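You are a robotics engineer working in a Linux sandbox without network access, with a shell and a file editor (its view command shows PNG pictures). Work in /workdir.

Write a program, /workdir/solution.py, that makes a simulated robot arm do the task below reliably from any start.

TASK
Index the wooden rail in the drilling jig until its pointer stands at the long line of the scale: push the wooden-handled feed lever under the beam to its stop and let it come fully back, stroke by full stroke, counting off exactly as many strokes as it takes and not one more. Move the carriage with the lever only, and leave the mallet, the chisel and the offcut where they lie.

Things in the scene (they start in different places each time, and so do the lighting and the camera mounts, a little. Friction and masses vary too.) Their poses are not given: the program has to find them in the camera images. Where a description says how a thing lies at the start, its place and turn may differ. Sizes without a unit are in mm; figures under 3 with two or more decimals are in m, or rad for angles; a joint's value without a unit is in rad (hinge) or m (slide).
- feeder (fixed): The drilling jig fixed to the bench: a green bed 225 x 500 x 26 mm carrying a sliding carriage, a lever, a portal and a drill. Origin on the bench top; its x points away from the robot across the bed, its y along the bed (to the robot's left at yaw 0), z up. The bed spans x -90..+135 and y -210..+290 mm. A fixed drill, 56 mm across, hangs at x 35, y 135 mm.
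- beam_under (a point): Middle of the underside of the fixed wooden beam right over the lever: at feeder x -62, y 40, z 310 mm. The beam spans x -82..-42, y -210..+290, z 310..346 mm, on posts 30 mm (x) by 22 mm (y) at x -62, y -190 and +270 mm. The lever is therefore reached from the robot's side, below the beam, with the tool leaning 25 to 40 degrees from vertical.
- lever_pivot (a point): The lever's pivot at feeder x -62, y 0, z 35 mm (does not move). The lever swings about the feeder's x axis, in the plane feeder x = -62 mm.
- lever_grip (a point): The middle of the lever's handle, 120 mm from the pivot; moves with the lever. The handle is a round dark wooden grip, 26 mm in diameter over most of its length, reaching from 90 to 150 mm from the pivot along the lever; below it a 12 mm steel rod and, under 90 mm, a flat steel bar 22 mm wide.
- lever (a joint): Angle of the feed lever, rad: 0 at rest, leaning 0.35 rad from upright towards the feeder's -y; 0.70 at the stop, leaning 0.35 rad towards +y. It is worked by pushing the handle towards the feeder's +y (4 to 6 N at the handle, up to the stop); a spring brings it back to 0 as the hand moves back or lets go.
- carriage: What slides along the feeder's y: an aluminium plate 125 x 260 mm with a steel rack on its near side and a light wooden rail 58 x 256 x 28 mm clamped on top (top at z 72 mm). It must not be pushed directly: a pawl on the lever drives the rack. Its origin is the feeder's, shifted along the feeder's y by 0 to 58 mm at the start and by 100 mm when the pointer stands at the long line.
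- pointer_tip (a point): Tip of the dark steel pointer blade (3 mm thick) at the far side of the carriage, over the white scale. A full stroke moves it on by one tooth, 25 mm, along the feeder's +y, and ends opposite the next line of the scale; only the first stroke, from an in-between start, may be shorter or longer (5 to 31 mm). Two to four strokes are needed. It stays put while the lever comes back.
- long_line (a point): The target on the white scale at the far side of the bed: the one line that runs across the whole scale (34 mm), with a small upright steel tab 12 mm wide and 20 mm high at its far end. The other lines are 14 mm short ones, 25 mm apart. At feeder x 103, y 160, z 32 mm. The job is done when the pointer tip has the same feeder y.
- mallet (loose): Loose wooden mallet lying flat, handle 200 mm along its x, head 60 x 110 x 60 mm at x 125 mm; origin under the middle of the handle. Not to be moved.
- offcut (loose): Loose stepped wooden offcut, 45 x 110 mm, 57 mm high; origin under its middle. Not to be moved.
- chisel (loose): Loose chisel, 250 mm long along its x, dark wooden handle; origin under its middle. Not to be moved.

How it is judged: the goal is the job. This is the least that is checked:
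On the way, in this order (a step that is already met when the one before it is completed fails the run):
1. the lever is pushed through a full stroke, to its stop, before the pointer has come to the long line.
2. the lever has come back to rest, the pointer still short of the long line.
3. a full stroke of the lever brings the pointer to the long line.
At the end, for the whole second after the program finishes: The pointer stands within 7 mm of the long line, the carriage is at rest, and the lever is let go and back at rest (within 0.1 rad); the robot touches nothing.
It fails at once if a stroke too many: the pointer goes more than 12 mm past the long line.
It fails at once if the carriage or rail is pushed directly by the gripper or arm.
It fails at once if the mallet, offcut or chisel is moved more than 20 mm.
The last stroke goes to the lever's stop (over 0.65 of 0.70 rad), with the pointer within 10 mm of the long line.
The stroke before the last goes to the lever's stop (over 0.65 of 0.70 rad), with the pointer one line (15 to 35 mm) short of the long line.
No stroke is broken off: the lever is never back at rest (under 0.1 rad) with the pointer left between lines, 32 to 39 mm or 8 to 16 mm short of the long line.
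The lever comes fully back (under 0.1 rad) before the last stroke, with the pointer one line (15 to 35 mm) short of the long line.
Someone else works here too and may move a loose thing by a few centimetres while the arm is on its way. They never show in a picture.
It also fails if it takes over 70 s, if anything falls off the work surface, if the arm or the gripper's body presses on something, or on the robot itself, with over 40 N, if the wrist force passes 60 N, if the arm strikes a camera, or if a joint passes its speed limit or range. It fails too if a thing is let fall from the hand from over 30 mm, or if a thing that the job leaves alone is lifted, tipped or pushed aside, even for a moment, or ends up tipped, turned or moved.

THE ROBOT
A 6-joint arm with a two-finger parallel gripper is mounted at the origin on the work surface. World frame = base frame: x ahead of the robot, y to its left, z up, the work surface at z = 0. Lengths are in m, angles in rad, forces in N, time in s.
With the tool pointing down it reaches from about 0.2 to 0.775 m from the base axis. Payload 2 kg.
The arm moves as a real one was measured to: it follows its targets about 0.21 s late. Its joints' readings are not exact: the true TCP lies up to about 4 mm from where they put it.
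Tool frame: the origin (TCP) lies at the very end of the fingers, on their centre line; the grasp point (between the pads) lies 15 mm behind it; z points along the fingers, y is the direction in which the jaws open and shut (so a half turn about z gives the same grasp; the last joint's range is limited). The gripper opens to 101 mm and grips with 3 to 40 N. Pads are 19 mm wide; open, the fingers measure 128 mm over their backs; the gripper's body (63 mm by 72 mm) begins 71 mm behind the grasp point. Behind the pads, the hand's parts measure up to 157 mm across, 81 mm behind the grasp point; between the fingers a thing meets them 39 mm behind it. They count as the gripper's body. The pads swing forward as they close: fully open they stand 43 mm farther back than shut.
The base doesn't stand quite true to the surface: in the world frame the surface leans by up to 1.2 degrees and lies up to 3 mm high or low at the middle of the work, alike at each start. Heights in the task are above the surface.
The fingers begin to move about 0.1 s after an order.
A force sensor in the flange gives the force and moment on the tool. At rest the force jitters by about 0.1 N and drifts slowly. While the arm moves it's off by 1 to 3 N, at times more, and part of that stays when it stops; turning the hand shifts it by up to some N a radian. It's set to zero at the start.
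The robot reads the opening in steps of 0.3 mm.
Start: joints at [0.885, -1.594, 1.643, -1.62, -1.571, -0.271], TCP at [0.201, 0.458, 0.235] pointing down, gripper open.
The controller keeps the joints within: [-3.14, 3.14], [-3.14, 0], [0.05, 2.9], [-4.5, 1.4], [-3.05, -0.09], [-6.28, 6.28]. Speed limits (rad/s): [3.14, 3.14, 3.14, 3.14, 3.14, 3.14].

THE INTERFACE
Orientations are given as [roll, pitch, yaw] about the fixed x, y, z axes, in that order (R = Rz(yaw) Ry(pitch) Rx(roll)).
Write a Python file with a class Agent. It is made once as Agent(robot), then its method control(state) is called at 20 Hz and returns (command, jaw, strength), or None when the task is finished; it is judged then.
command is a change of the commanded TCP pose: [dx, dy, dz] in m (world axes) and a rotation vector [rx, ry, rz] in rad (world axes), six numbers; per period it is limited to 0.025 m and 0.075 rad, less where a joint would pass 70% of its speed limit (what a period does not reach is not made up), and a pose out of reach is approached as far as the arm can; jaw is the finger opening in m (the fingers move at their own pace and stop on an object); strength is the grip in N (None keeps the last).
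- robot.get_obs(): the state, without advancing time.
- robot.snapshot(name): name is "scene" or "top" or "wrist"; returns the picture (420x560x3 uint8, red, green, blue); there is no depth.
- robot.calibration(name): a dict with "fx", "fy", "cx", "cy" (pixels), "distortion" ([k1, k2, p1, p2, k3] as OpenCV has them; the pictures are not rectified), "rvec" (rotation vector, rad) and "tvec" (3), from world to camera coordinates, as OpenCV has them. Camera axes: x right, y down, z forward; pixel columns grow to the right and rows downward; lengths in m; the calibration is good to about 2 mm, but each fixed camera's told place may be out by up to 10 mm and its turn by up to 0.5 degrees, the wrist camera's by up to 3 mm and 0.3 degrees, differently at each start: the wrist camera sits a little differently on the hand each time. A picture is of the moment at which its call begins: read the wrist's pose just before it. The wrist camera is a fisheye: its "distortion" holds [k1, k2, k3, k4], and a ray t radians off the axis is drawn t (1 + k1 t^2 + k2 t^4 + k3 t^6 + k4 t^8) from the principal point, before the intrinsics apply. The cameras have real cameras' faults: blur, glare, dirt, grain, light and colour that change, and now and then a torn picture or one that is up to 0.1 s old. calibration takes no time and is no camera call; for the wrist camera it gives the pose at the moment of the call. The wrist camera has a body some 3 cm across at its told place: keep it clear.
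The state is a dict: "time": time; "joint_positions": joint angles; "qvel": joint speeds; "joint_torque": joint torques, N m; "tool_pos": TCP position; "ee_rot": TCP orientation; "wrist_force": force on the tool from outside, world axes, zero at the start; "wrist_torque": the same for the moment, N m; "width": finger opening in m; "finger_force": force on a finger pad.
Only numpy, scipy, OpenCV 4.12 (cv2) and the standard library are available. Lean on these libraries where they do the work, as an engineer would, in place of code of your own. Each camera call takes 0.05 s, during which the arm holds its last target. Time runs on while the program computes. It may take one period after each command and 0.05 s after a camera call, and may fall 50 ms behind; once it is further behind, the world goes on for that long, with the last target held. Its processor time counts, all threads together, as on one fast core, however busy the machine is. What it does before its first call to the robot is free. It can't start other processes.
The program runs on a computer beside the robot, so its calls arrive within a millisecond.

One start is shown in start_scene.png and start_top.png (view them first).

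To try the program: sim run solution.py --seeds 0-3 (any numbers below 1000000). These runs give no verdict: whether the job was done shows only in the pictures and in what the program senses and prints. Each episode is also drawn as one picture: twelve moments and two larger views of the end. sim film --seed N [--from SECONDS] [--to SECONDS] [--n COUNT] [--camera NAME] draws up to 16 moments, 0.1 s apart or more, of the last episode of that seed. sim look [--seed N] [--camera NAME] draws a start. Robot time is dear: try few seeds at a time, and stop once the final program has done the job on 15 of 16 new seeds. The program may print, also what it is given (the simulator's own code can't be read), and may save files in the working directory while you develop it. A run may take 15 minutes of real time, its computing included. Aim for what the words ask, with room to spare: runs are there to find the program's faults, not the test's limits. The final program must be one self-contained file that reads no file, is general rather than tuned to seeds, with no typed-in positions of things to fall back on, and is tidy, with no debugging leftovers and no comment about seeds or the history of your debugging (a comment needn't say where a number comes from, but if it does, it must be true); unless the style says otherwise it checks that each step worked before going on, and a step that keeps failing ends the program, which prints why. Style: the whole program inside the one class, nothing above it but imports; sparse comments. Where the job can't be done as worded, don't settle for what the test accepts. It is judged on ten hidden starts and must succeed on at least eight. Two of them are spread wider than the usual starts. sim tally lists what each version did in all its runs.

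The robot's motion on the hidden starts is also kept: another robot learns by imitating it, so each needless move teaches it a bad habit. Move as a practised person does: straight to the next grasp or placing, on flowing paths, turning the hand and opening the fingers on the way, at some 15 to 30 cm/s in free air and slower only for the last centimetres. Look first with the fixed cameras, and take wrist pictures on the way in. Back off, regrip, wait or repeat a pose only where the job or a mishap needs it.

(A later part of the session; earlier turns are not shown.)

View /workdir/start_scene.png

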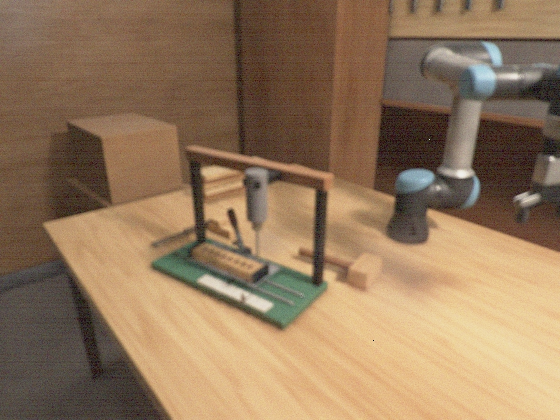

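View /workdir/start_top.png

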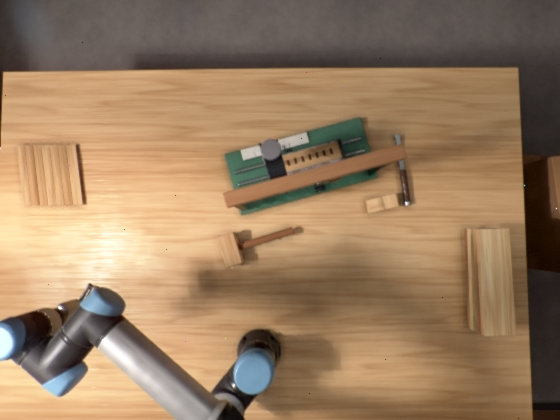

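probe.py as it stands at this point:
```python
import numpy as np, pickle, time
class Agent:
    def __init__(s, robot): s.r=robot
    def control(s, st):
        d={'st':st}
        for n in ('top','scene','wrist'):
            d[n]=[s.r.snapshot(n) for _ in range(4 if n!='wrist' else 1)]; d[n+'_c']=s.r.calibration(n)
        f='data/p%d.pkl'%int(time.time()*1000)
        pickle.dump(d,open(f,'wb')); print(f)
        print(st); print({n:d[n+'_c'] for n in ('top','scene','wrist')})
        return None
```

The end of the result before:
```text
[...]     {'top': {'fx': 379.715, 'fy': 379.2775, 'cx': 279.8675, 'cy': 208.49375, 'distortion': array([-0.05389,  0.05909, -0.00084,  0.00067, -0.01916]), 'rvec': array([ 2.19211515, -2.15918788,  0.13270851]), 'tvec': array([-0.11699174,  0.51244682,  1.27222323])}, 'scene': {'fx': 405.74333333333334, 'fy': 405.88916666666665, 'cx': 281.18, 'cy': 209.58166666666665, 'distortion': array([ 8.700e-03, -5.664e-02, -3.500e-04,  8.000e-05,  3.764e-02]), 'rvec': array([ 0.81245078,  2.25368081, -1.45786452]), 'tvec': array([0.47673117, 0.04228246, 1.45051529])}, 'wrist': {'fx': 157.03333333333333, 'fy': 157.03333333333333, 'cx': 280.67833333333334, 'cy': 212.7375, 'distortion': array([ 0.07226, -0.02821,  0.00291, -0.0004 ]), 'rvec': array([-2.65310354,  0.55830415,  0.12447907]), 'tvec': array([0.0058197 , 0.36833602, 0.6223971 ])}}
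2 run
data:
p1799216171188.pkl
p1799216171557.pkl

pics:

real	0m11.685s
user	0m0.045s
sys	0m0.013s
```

```bash
cd /workdir; rm data/*; sed -i "s/f='data.*/f='data\/p%05d.pkl'%(int(abs(d['top_c']['tvec'].sum())*1e7)%100000)/; /print(st)/d" probe.py; sim run probe.py --seeds 0-15 | grep -E "seed|data" | paste - - | awk '{print $2,$NF}' | tr -d : | while read s f; do mv $f data/s$s.pkl; done; ls data pics
cat > v.py <<'E'
import pickle,cv2,numpy as np
D=[pickle.load(open(f'data/s{i}.pkl','rb')) for i in range(16)]
for n in ('top','scene'):
    im=np.vstack([np.hstack([D[r*4+c][n][0] for c in range(4)]) for r in range(4)])
    cv2.imwrite(f'all_{n}.png',im[:,:,::-1])
cv2.imwrite('w.png',D[0]['wrist'][0][:,:,::-1])
from scipy.spatial.transform import Rotation as R
d=D[0];c=d['wrist_c'];Rc=R.from_rotvec(c['rvec']).as_matrix();p=-Rc.T@c['tvec'];Rt=R.from_euler('xyz',d['st']['ee_rot']).as_matrix()
print(Rt.T@(p-d['st']['tool_pos']),Rt.T@Rc.T)
for n in ('top','scene'):
  for d in D[:5]:
    c=d[n+'_c'];Rc=R.from_rotvec(c['rvec']).as_matrix();print(n,-Rc.T@c['tvec'])
E
python3 v.py
```

View /workdir/all_top.png

View /workdir/all_scene.png

View /workdir/w.png

```text
data:
s0.pkl
s1.pkl
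s10.pkl
s11.pkl
s12.pkl
s13.pkl
s14.pkl
s15.pkl
s2.pkl
s3.pkl
s4.pkl
s5.pkl
s6.pkl
s7.pkl
s8.pkl
s9.pkl

pics:
[ 0.09719188 -0.00560888 -0.17296709] [[-1.16067874e-04 -9.05980359e-01 -4.23319709e-01]
 [ 9.99999934e-01  4.03514652e-05 -3.60544285e-04]
 [ 3.43727611e-04 -4.23319723e-01  9.05980295e-01]]
top [ 0.38349641 -0.11019634  1.34188992]
top [ 0.37818589 -0.08790636  1.32063949]
top [ 0.37943783 -0.1185056   1.32622174]
top [ 0.40796839 -0.12322135  1.357671  ]
top [ 0.39417232 -0.11651116  1.34205026]
scene [1.18460988 0.70595895 0.66155253]
scene [1.17053587 0.72789219 0.6580834 ]
scene [1.15597363 0.73546665 0.65188313]
scene [1.17445367 0.73694599 0.65201625]
scene [1.19902621 0.7249248  0.65167852]
```

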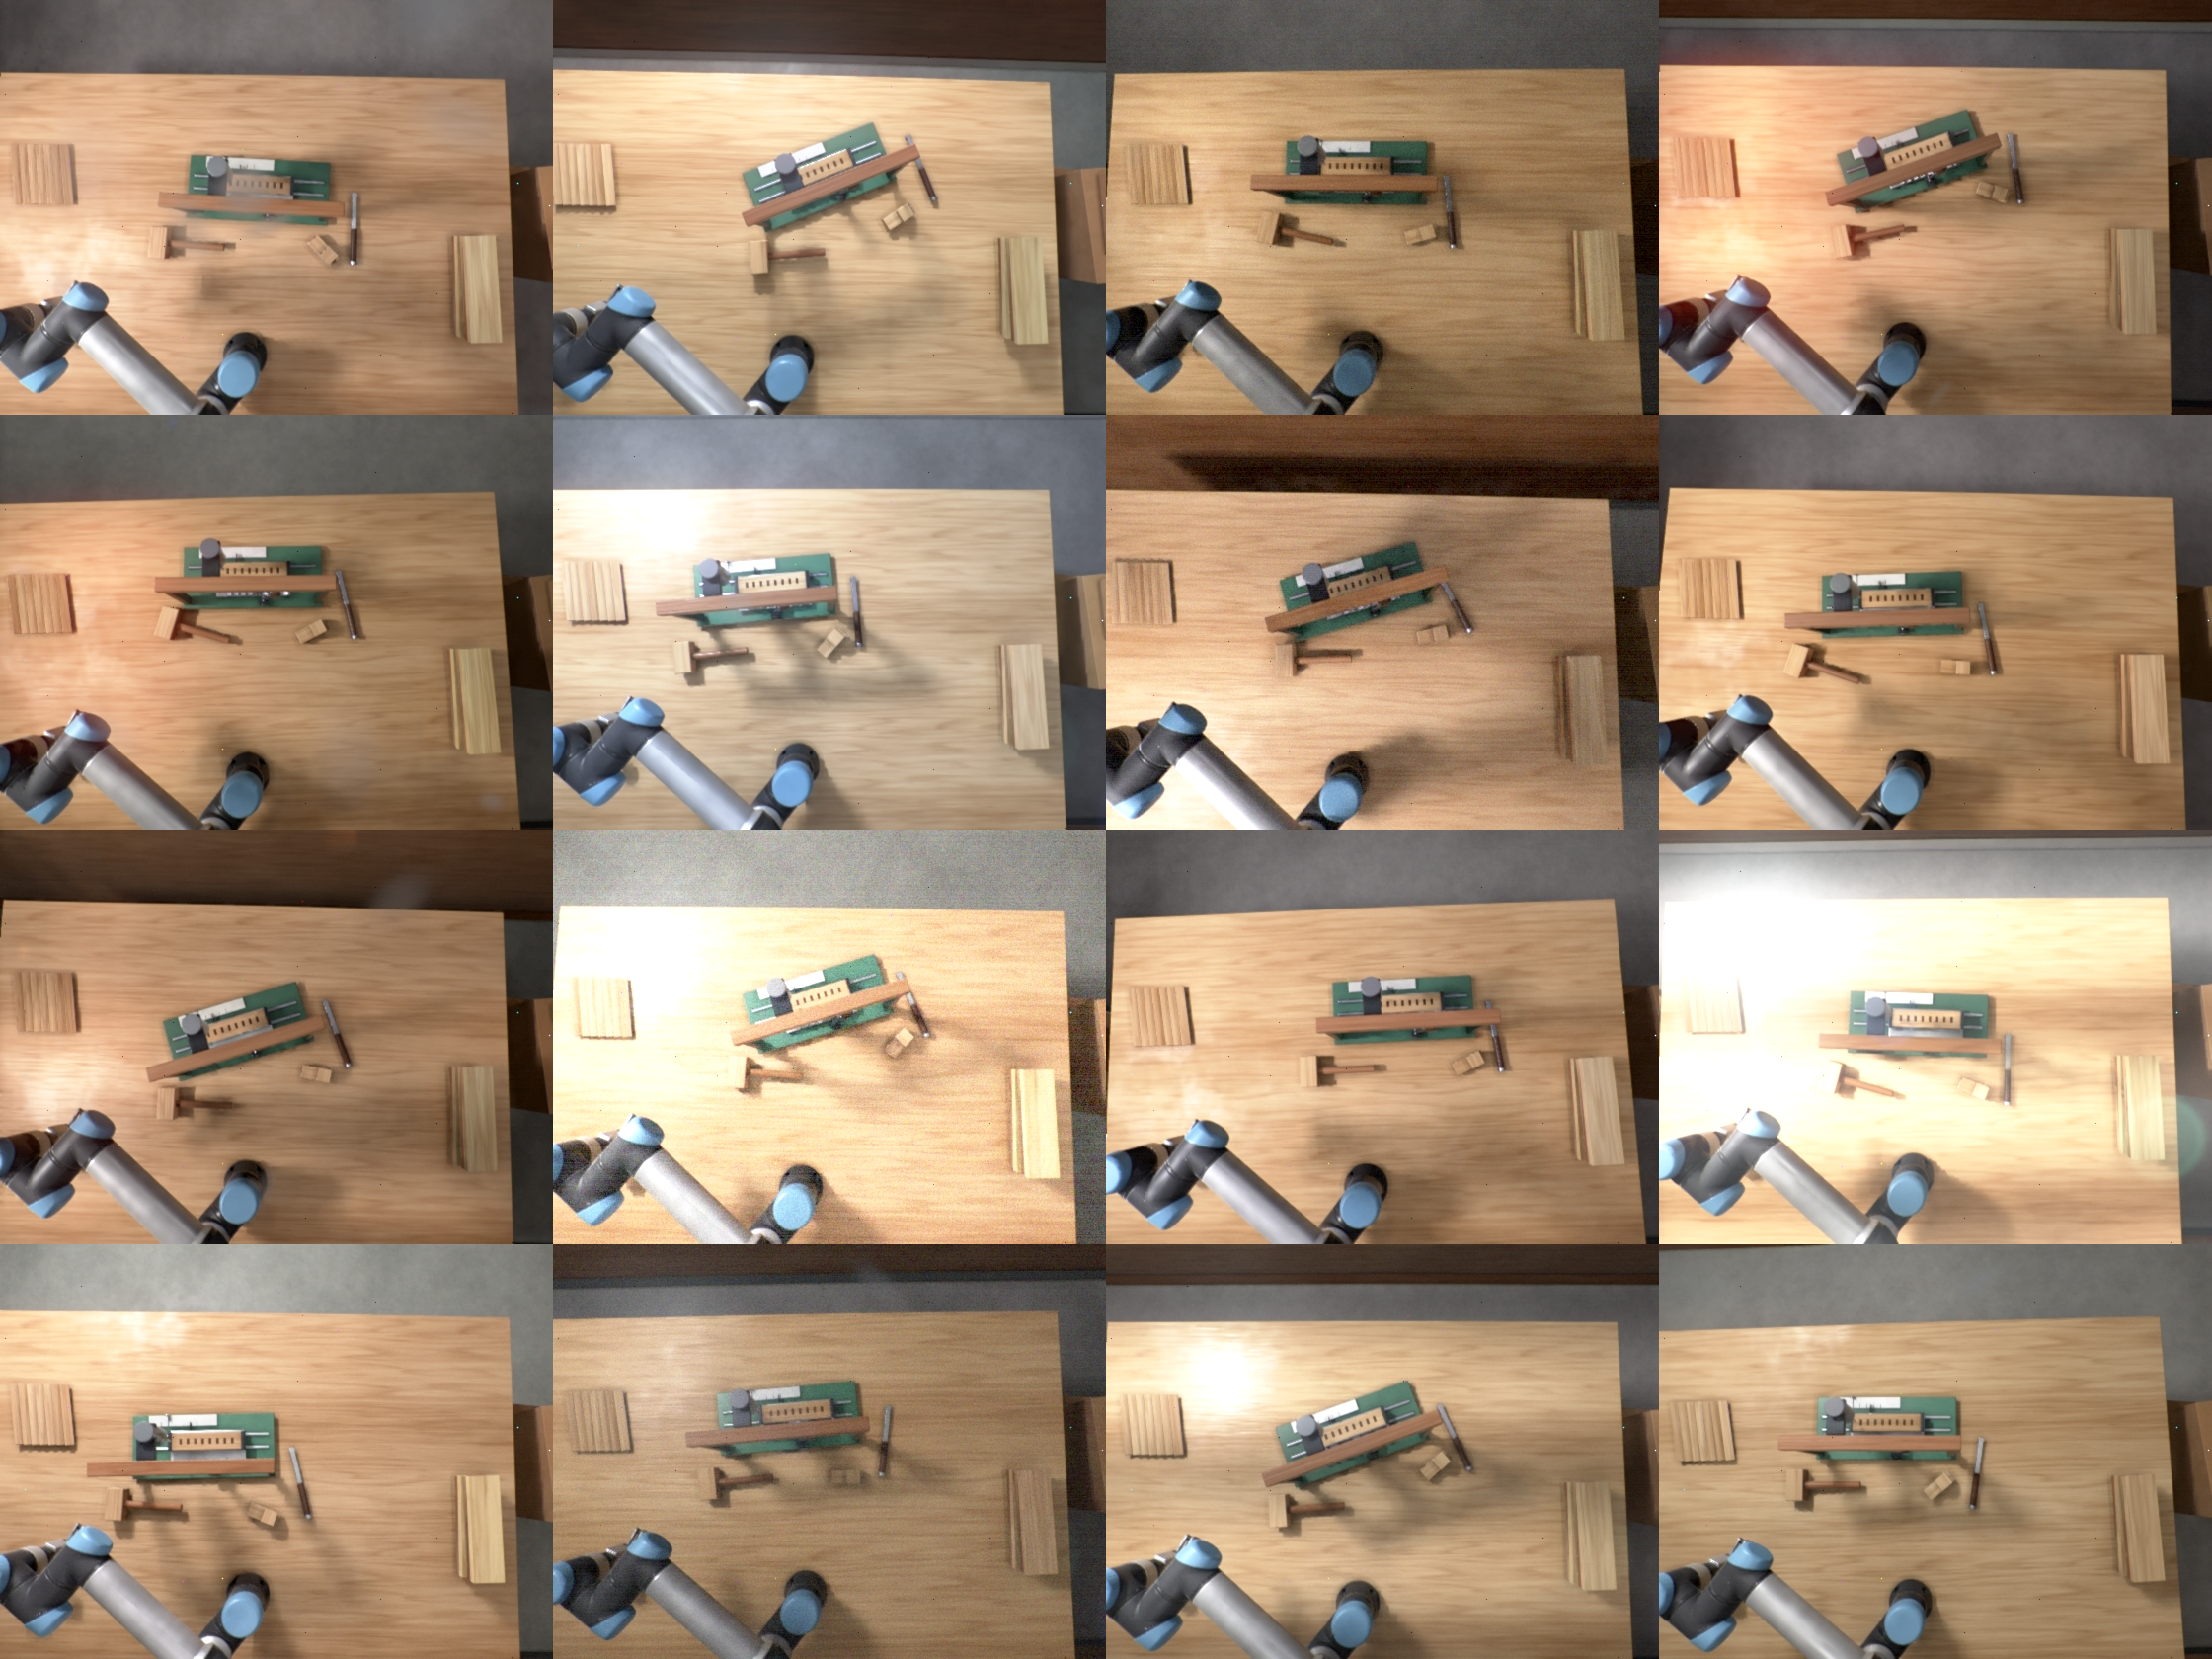

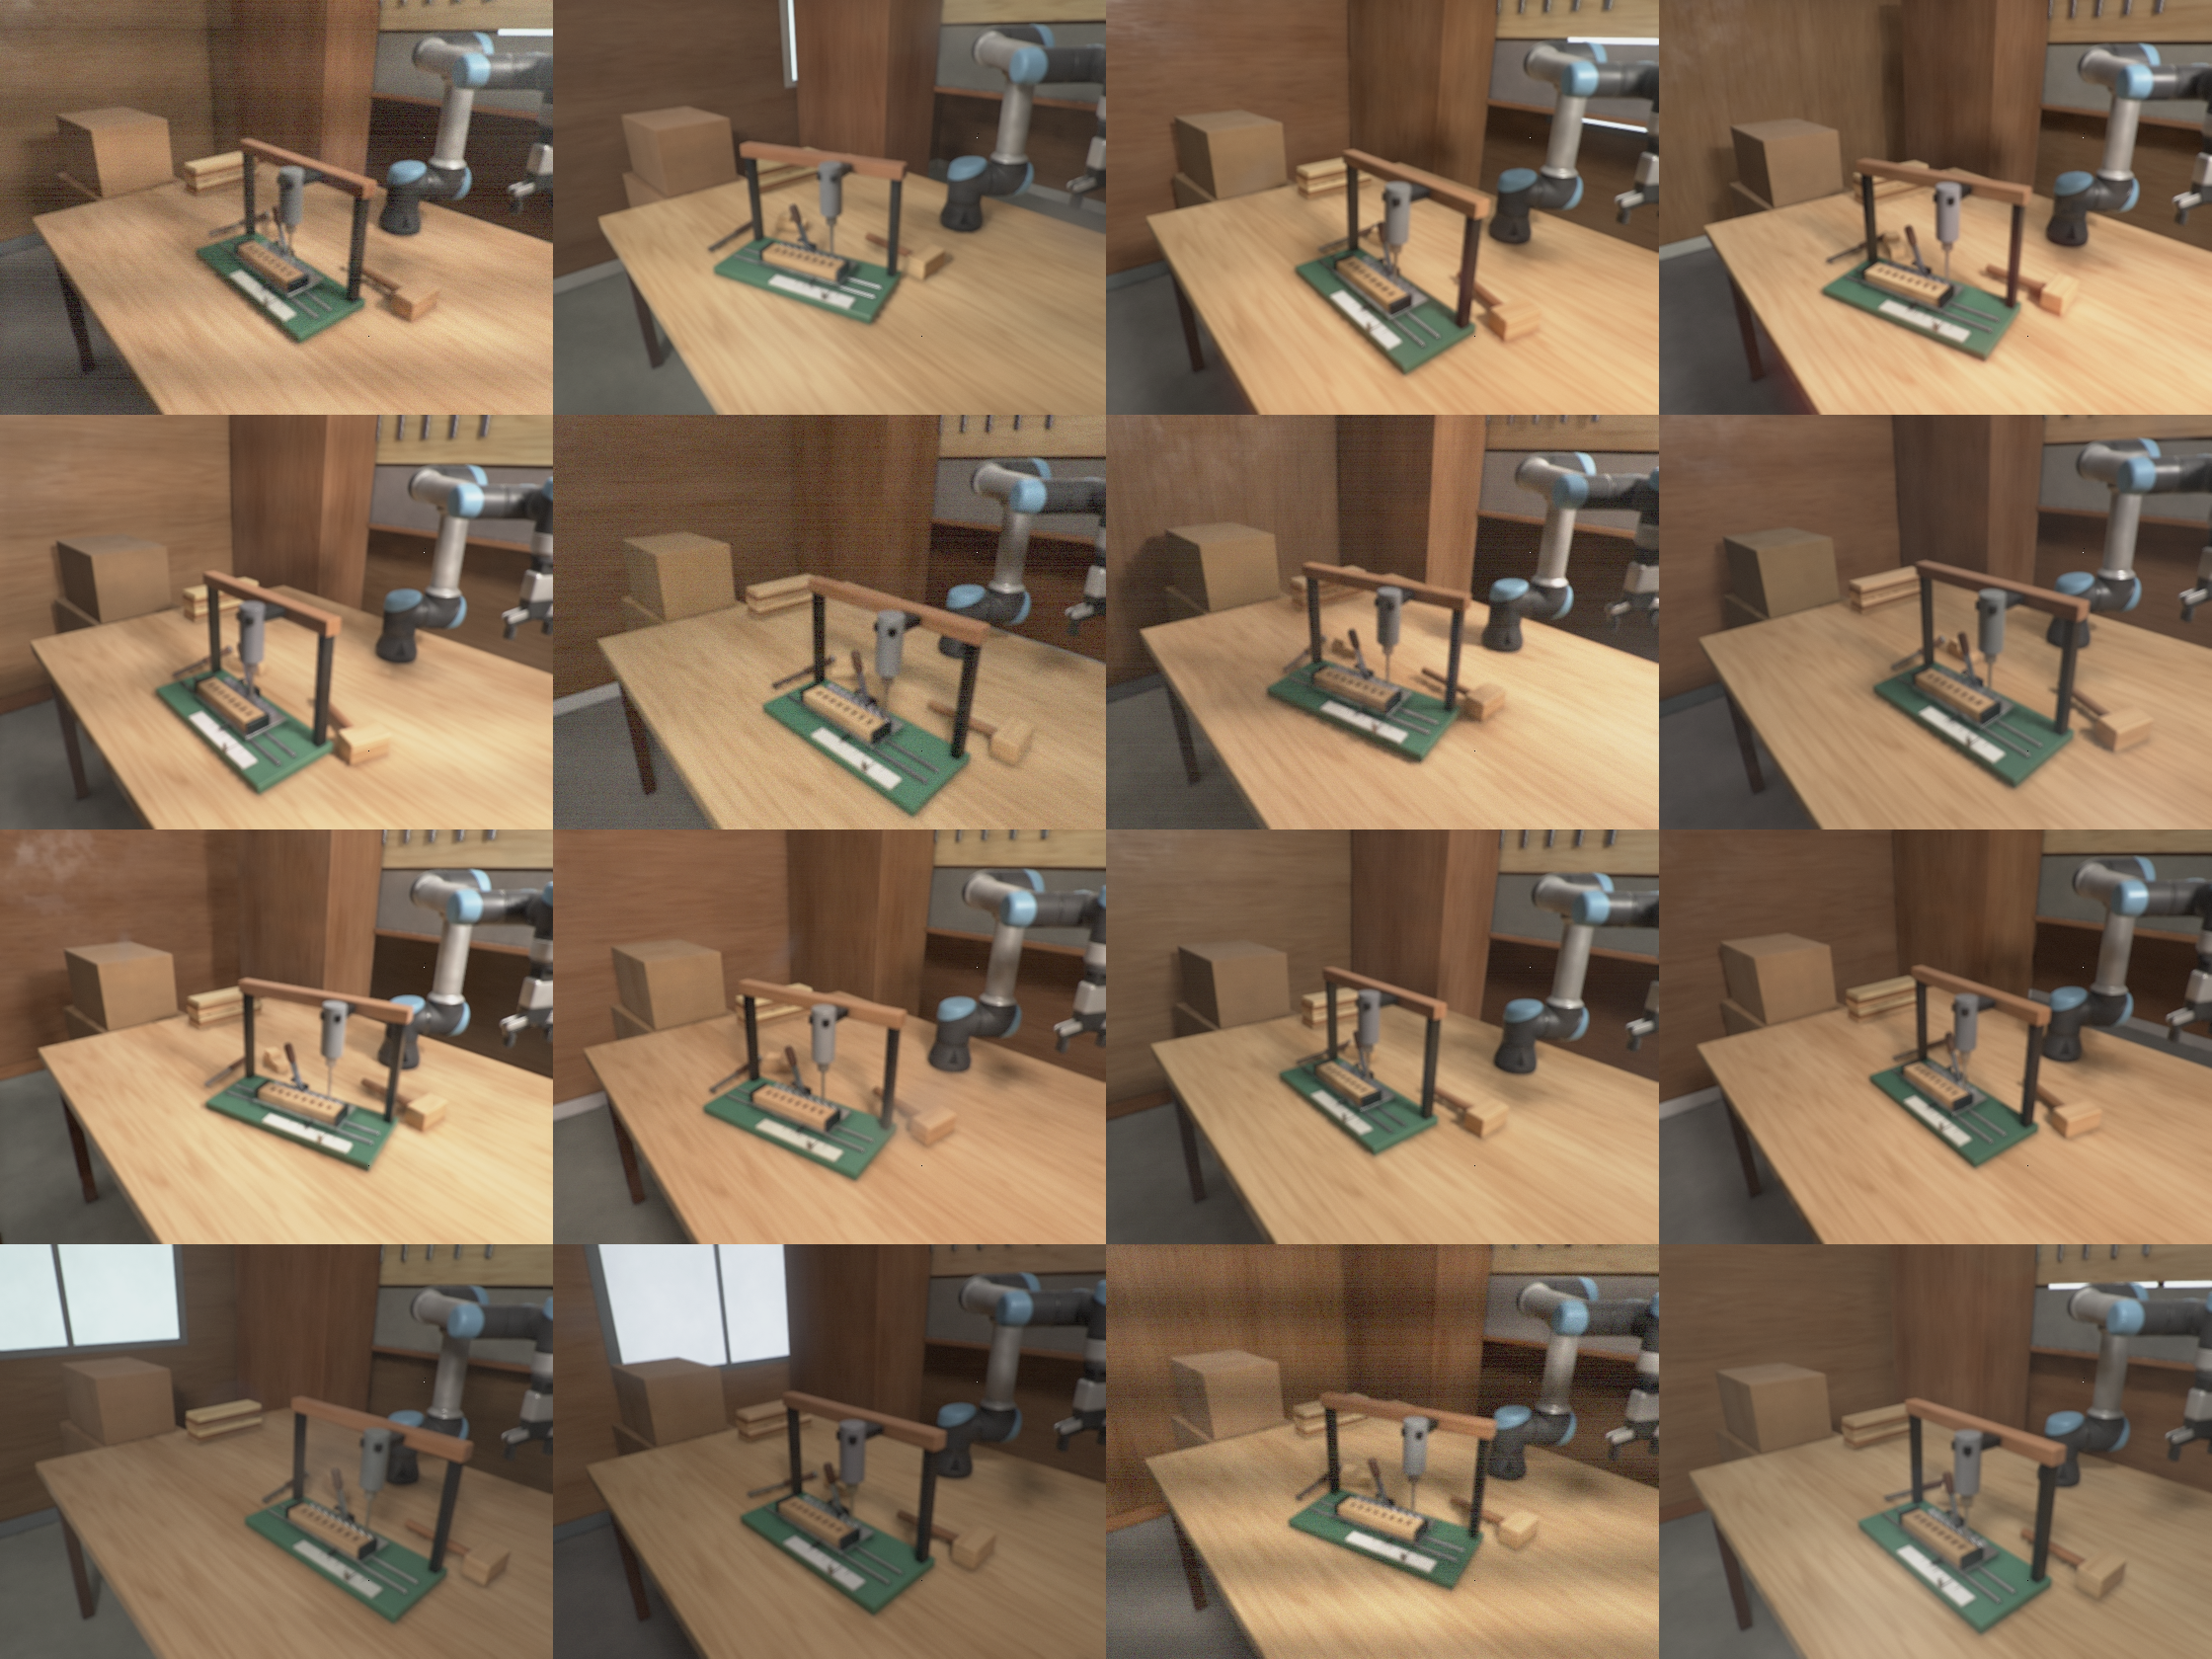

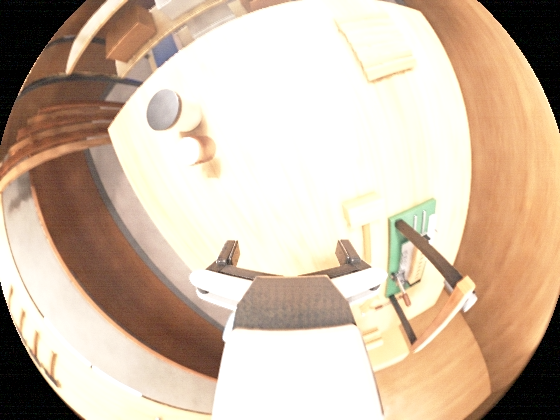

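```bash
cd /workdir; cat > fit.py <<'E'
import numpy as np, cv2, pickle, time
from scipy.optimize import least_squares
from scipy.spatial.transform import Rotation as Rot
def project(c,P):
    K=np.array([[c['fx'],0,c['cx']],[0,c['fy'],c['cy']],[0,0,1]])
    f=cv2.fisheye.projectPoints if len(c['distortion'])==4 else cv2.projectPoints
    return f(np.ascontiguousarray(P.reshape(-1,1,3)),c['rvec'],c['tvec'],K,c['distortion'])[0].reshape(P.shape[:-1]+(2,))
def world(p,P): return P@Rot.from_euler('xyz',p[3:]).as_matrix().T+p[:3]
def sample(im,uv): 
    uv=uv.astype(np.float32);return cv2.remap(im,uv[...,0],uv[...,1],cv2.INTER_LINEAR)
def coarse(views):
    xs,ys=np.arange(.15,1.,.006),np.arange(-.6,.6,.006)
    G=np.stack(np.meshgrid(xs,ys,[.02],indexing='ij'),-1)[:,:,0]
    m=0
    for im,c in views:
        s=sample(im,project(c,G)); m=m+np.clip((s[...,1]-s[...,0])/(s[...,1]+s[...,0]+20)*10,0,1)
    u,v=np.mgrid[-55:56,-55:56]*.006;best=(-1,)
    for a in np.radians(np.arange(-60,61,2)):
        x,y=abs(u*np.cos(a)+v*np.sin(a)),abs(v*np.cos(a)-u*np.sin(a))
        t=2.*((x<.1125)&(y<.25))-((x<.14)&(y<.28))
        _,sc,_,(j,i)=cv2.minMaxLoc(cv2.matchTemplate(m,t.astype(np.float32),cv2.TM_CCORR))
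        if sc>best[0]: best=(sc,xs[i+55],ys[j+55],a)
    p=np.array([best[1],best[2],0,0,0,best[3]]);p[:3]=world(p,np.array([-.0225,-.04,0]));return p
B=np.array([[-90,-210,0,135,290,26],[-82,-210,310,-42,290,346],[-77,-201,26,-47,-179,310],[-77,259,26,-47,281,310],[5,105,150,65,165,330],[-45,100,270,35,170,320],[-45,-140,26,80,230,72]])/1e3
def hidden(P,eye,boxes):
    d=(eye-P)[:,None];a=(boxes[:,:3]-P[:,None])/d;b=(boxes[:,3:]-P[:,None])/d
    lo=np.minimum(a,b).max(2);hi=np.maximum(a,b).min(2)
    return ((hi>np.maximum(lo,.004))&(lo<1)).any(1)
def outline(box,eye,step):
    lo,hi=box[:3],box[3:];out=[]
    for k in range(3):
        i,j=(k+1)%3,(k+2)%3
        if hi[k]-lo[k]<.04: continue
        for si in(0,1):
          for sj in(0,1):
            fi=eye[i]>hi[i] if si else eye[i]<lo[i];fj=eye[j]>hi[j] if sj else eye[j]<lo[j]
            if fi==fj: continue
            t=np.arange(lo[k]+.01,hi[k]-.009,step);P=np.zeros((len(t),3));P[:,k]=t;P[:,i]=box[i+3*si];P[:,j]=box[j+3*sj]
            T=np.zeros_like(P);T[:,k]=1;N=np.zeros_like(P);N[:,i]=2*si-1;N[:,j]=2*sj-1
            out.append(np.hstack([P,T,N]))
    return np.vstack(out)
def eyeof(c,p):
    e=-Rot.from_rotvec(c['rvec']).inv().apply(c['tvec']);return Rot.from_euler('xyz',p[3:]).inv().apply(e-p[:3])
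def fit(im,c,p0,sig,reaches=(10,4,3)):
    im=cv2.GaussianBlur(im,(0,0),.8);eye=eyeof(c,p0);E=[];W=[]
    for box,w in [(B[0],(-1,1,0)),(B[2],(-.6,0,0)),(B[3],(-.6,0,0))]:
        e=outline(box,eye,.012);e=e[~hidden(e[:,:3],eye,B)];E.append(e);W.append(np.tile(w,(len(e),1)))
    E=np.vstack(E);W=np.vstack(W);P=E[:,:3];p=p0.copy()
    for r in reaches:
        uv,a,b=project(c,world(p,np.stack([P,P+E[:,3:6]*1e-3,P+E[:,6:]*1e-3])))
        n=(a-uv)[:,::-1]*[1,-1];n/=np.linalg.norm(n,axis=1)[:,None];n*=np.sign(((b-uv)*n).sum(1))[:,None]
        o=np.arange(-r,r+.1,.25)
        pr=(sample(im,uv[:,None]+o[:,None]*n[:,None])*W[:,None]).sum(2)
        g=pr[:,:-6]-pr[:,6:];k=g.argmax(1);ok=(g.max(1)>5)&(k>0)&(k<g.shape[1]-1)
        tg=uv+o[k+3][:,None]*n
        f=lambda q:np.r_[((project(c,world(q,P[ok]))-tg[ok])*n[ok]).sum(1),(q-p0)/sig]
        s=least_squares(f,p,loss='cauchy',f_scale=r/4,x_scale=sig,max_nfev=8);p=s.x
    return p,(abs(s.fun[:-6])<1).sum()/len(P),tg[ok],project(c,world(p,P))
if __name__=='__main__':
    out={};rows=[];ov=[]
    for i in range(16):
        d=pickle.load(open(f'data/s{i}.pkl','rb'))
        V=[(np.median(d[n][:3],0).astype(np.float32),d[n+'_c']) for n in('top','scene')]
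        t=time.time();p0=coarse(V);t1=time.time();F=[fit(*v,p0,np.array([.02,.02,.005,.01,.01,.05])) for v in V]
        print(i,np.round(p0[[0,1,5]],3),*[(np.round(f[0]*1e3).astype(int).tolist(),round(float(f[1]),2)) for f in F],round(t1-t,2),round(time.time()-t1,2))
        out[i]=[f[0] for f in F];row=[]
        for (im,c),f in zip(V,F):
            a=np.stack(np.meshgrid(np.arange(.14,.0805,-.001),np.arange(.3,-.22,-.001),[.032],indexing='ij'),-1)[:,:,0]
            b=np.stack(np.meshgrid(np.arange(.08,-.0195,-.001),np.arange(.3,-.22,-.001),[.072],indexing='ij'),-1)[:,:,0]
            r=np.ascontiguousarray(sample(im,project(c,world(f[0],np.vstack([a,b])))));r[:6,::50]=(255,0,0);r[-6:,::50]=(255,0,0);row.append(r)
            if i in(0,8,12):
                cc=f[3].mean(0).astype(int)-[130,100];z=cv2.resize(im[cc[1]:cc[1]+220,cc[0]:cc[0]+260],None,fx=3,fy=3)
                for q in f[2]: cv2.circle(z,tuple(((q-cc)*3+1).round().astype(int).tolist()),1,(255,0,0),-1)
                for q in f[3]: cv2.circle(z,tuple(((q-cc)*3+1).round().astype(int).tolist()),1,(0,255,255),-1)
                ov.append(z)
        rows.append(np.hstack(row))
    pickle.dump(out,open('fits.pkl','wb'))
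    cv2.imwrite('r.png',np.hstack([np.vstack(rows[:8]),np.vstack(rows[8:])])[:,:,::-1].clip(0,255).astype(np.uint8))
    cv2.imwrite('o.png',np.vstack([np.hstack(ov[i:i+2]) for i in(0,2,4)])[:,:,::-1].clip(0,255).astype(np.uint8))
E
python3 fit.py
```

View /workdir/r.png

View /workdir/o.png

```text
0 [ 0.546 -0.075 -0.035] ([552, -75, -2, 4, -19, -53], 0.91) ([537, -91, -10, 11, -29, -31], 0.7) 0.69 0.19
1 [ 0.62  -0.124  0.419] ([619, -117, -15, 3, -18, 401], 0.93) ([615, -151, -21, -19, 1, 431], 0.66) 0.58 0.22
2 [ 0.608 -0.01   0.   ] ([610, -14, -5, 20, -20, -10], 0.91) ([579, -32, -24, -1, -16, 12], 0.68) 0.76 0.23
3 [ 0.647 -0.063  0.349] ([646, -63, -1, 1, -10, 348], 0.89) ([636, -71, -10, -10, -9, 368], 0.73) 0.75 0.22
4 [ 0.648 -0.078  0.105] ([670, -66, -27, 1, -187, -24], 0.7) ([662, -86, -3, 0, -16, 2], 0.64) 0.79 0.27
5 [0.606 0.078 0.105] ([608, 83, -20, 62, -35, 80], 0.83) ([594, 65, -5, -12, -4, 103], 0.73) 0.71 0.24
6 [ 0.627 -0.063  0.314] ([630, -62, -5, -2, -19, 309], 0.78) ([629, -76, -8, -7, -26, 331], 0.74) 0.76 0.21
7 [0.55  0.037 0.07 ] ([561, 36, -13, 34, -29, 59], 0.86) ([538, 34, -7, 2, -11, 58], 0.68) 0.75 0.24
8 [ 0.525 -0.009  0.314] ([523, -7, -3, 2, -20, 314], 0.87) ([514, -19, -9, -3, -3, 320], 0.62) 0.77 0.25
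9 [ 0.639 -0.081  0.314] ([644, -81, -7, 0, -13, 308], 0.88) ([617, -100, -15, -3, -16, 331], 0.74) 0.78 0.25
10 [ 0.591 -0.179  0.035] ([590, -185, -13, 72, -51, 21], 0.82) ([576, -201, -17, 1, -23, 30], 0.8) 0.79 0.28
11 [ 0.51  -0.063 -0.035] ([502, -60, -8, -2, -9, -35], 0.89) ([491, -88, -16, -18, -3, -12], 0.71) 0.72 0.19
12 [0.501 0.127 0.035] ([492, 132, 3, -1, -30, 29], 0.84) ([477, 113, -14, -16, -3, 52], 0.78) 0.73 0.19
13 [0.6   0.018 0.105] ([610, 22, 0, 31, -26, 72], 0.88) ([573, -6, -16, -23, -2, 92], 0.74) 0.67 0.25
14 [ 0.587 -0.009  0.349] ([582, -12, -4, -1, -17, 357], 0.92) ([565, -33, -20, -16, -1, 385], 0.71) 0.69 0.19
15 [ 0.588  0.045 -0.035] ([589, 37, -5, 53, -22, -27], 0.9) ([567, 24, -21, 2, -7, -24], 0.74) 0.67 0.22
```

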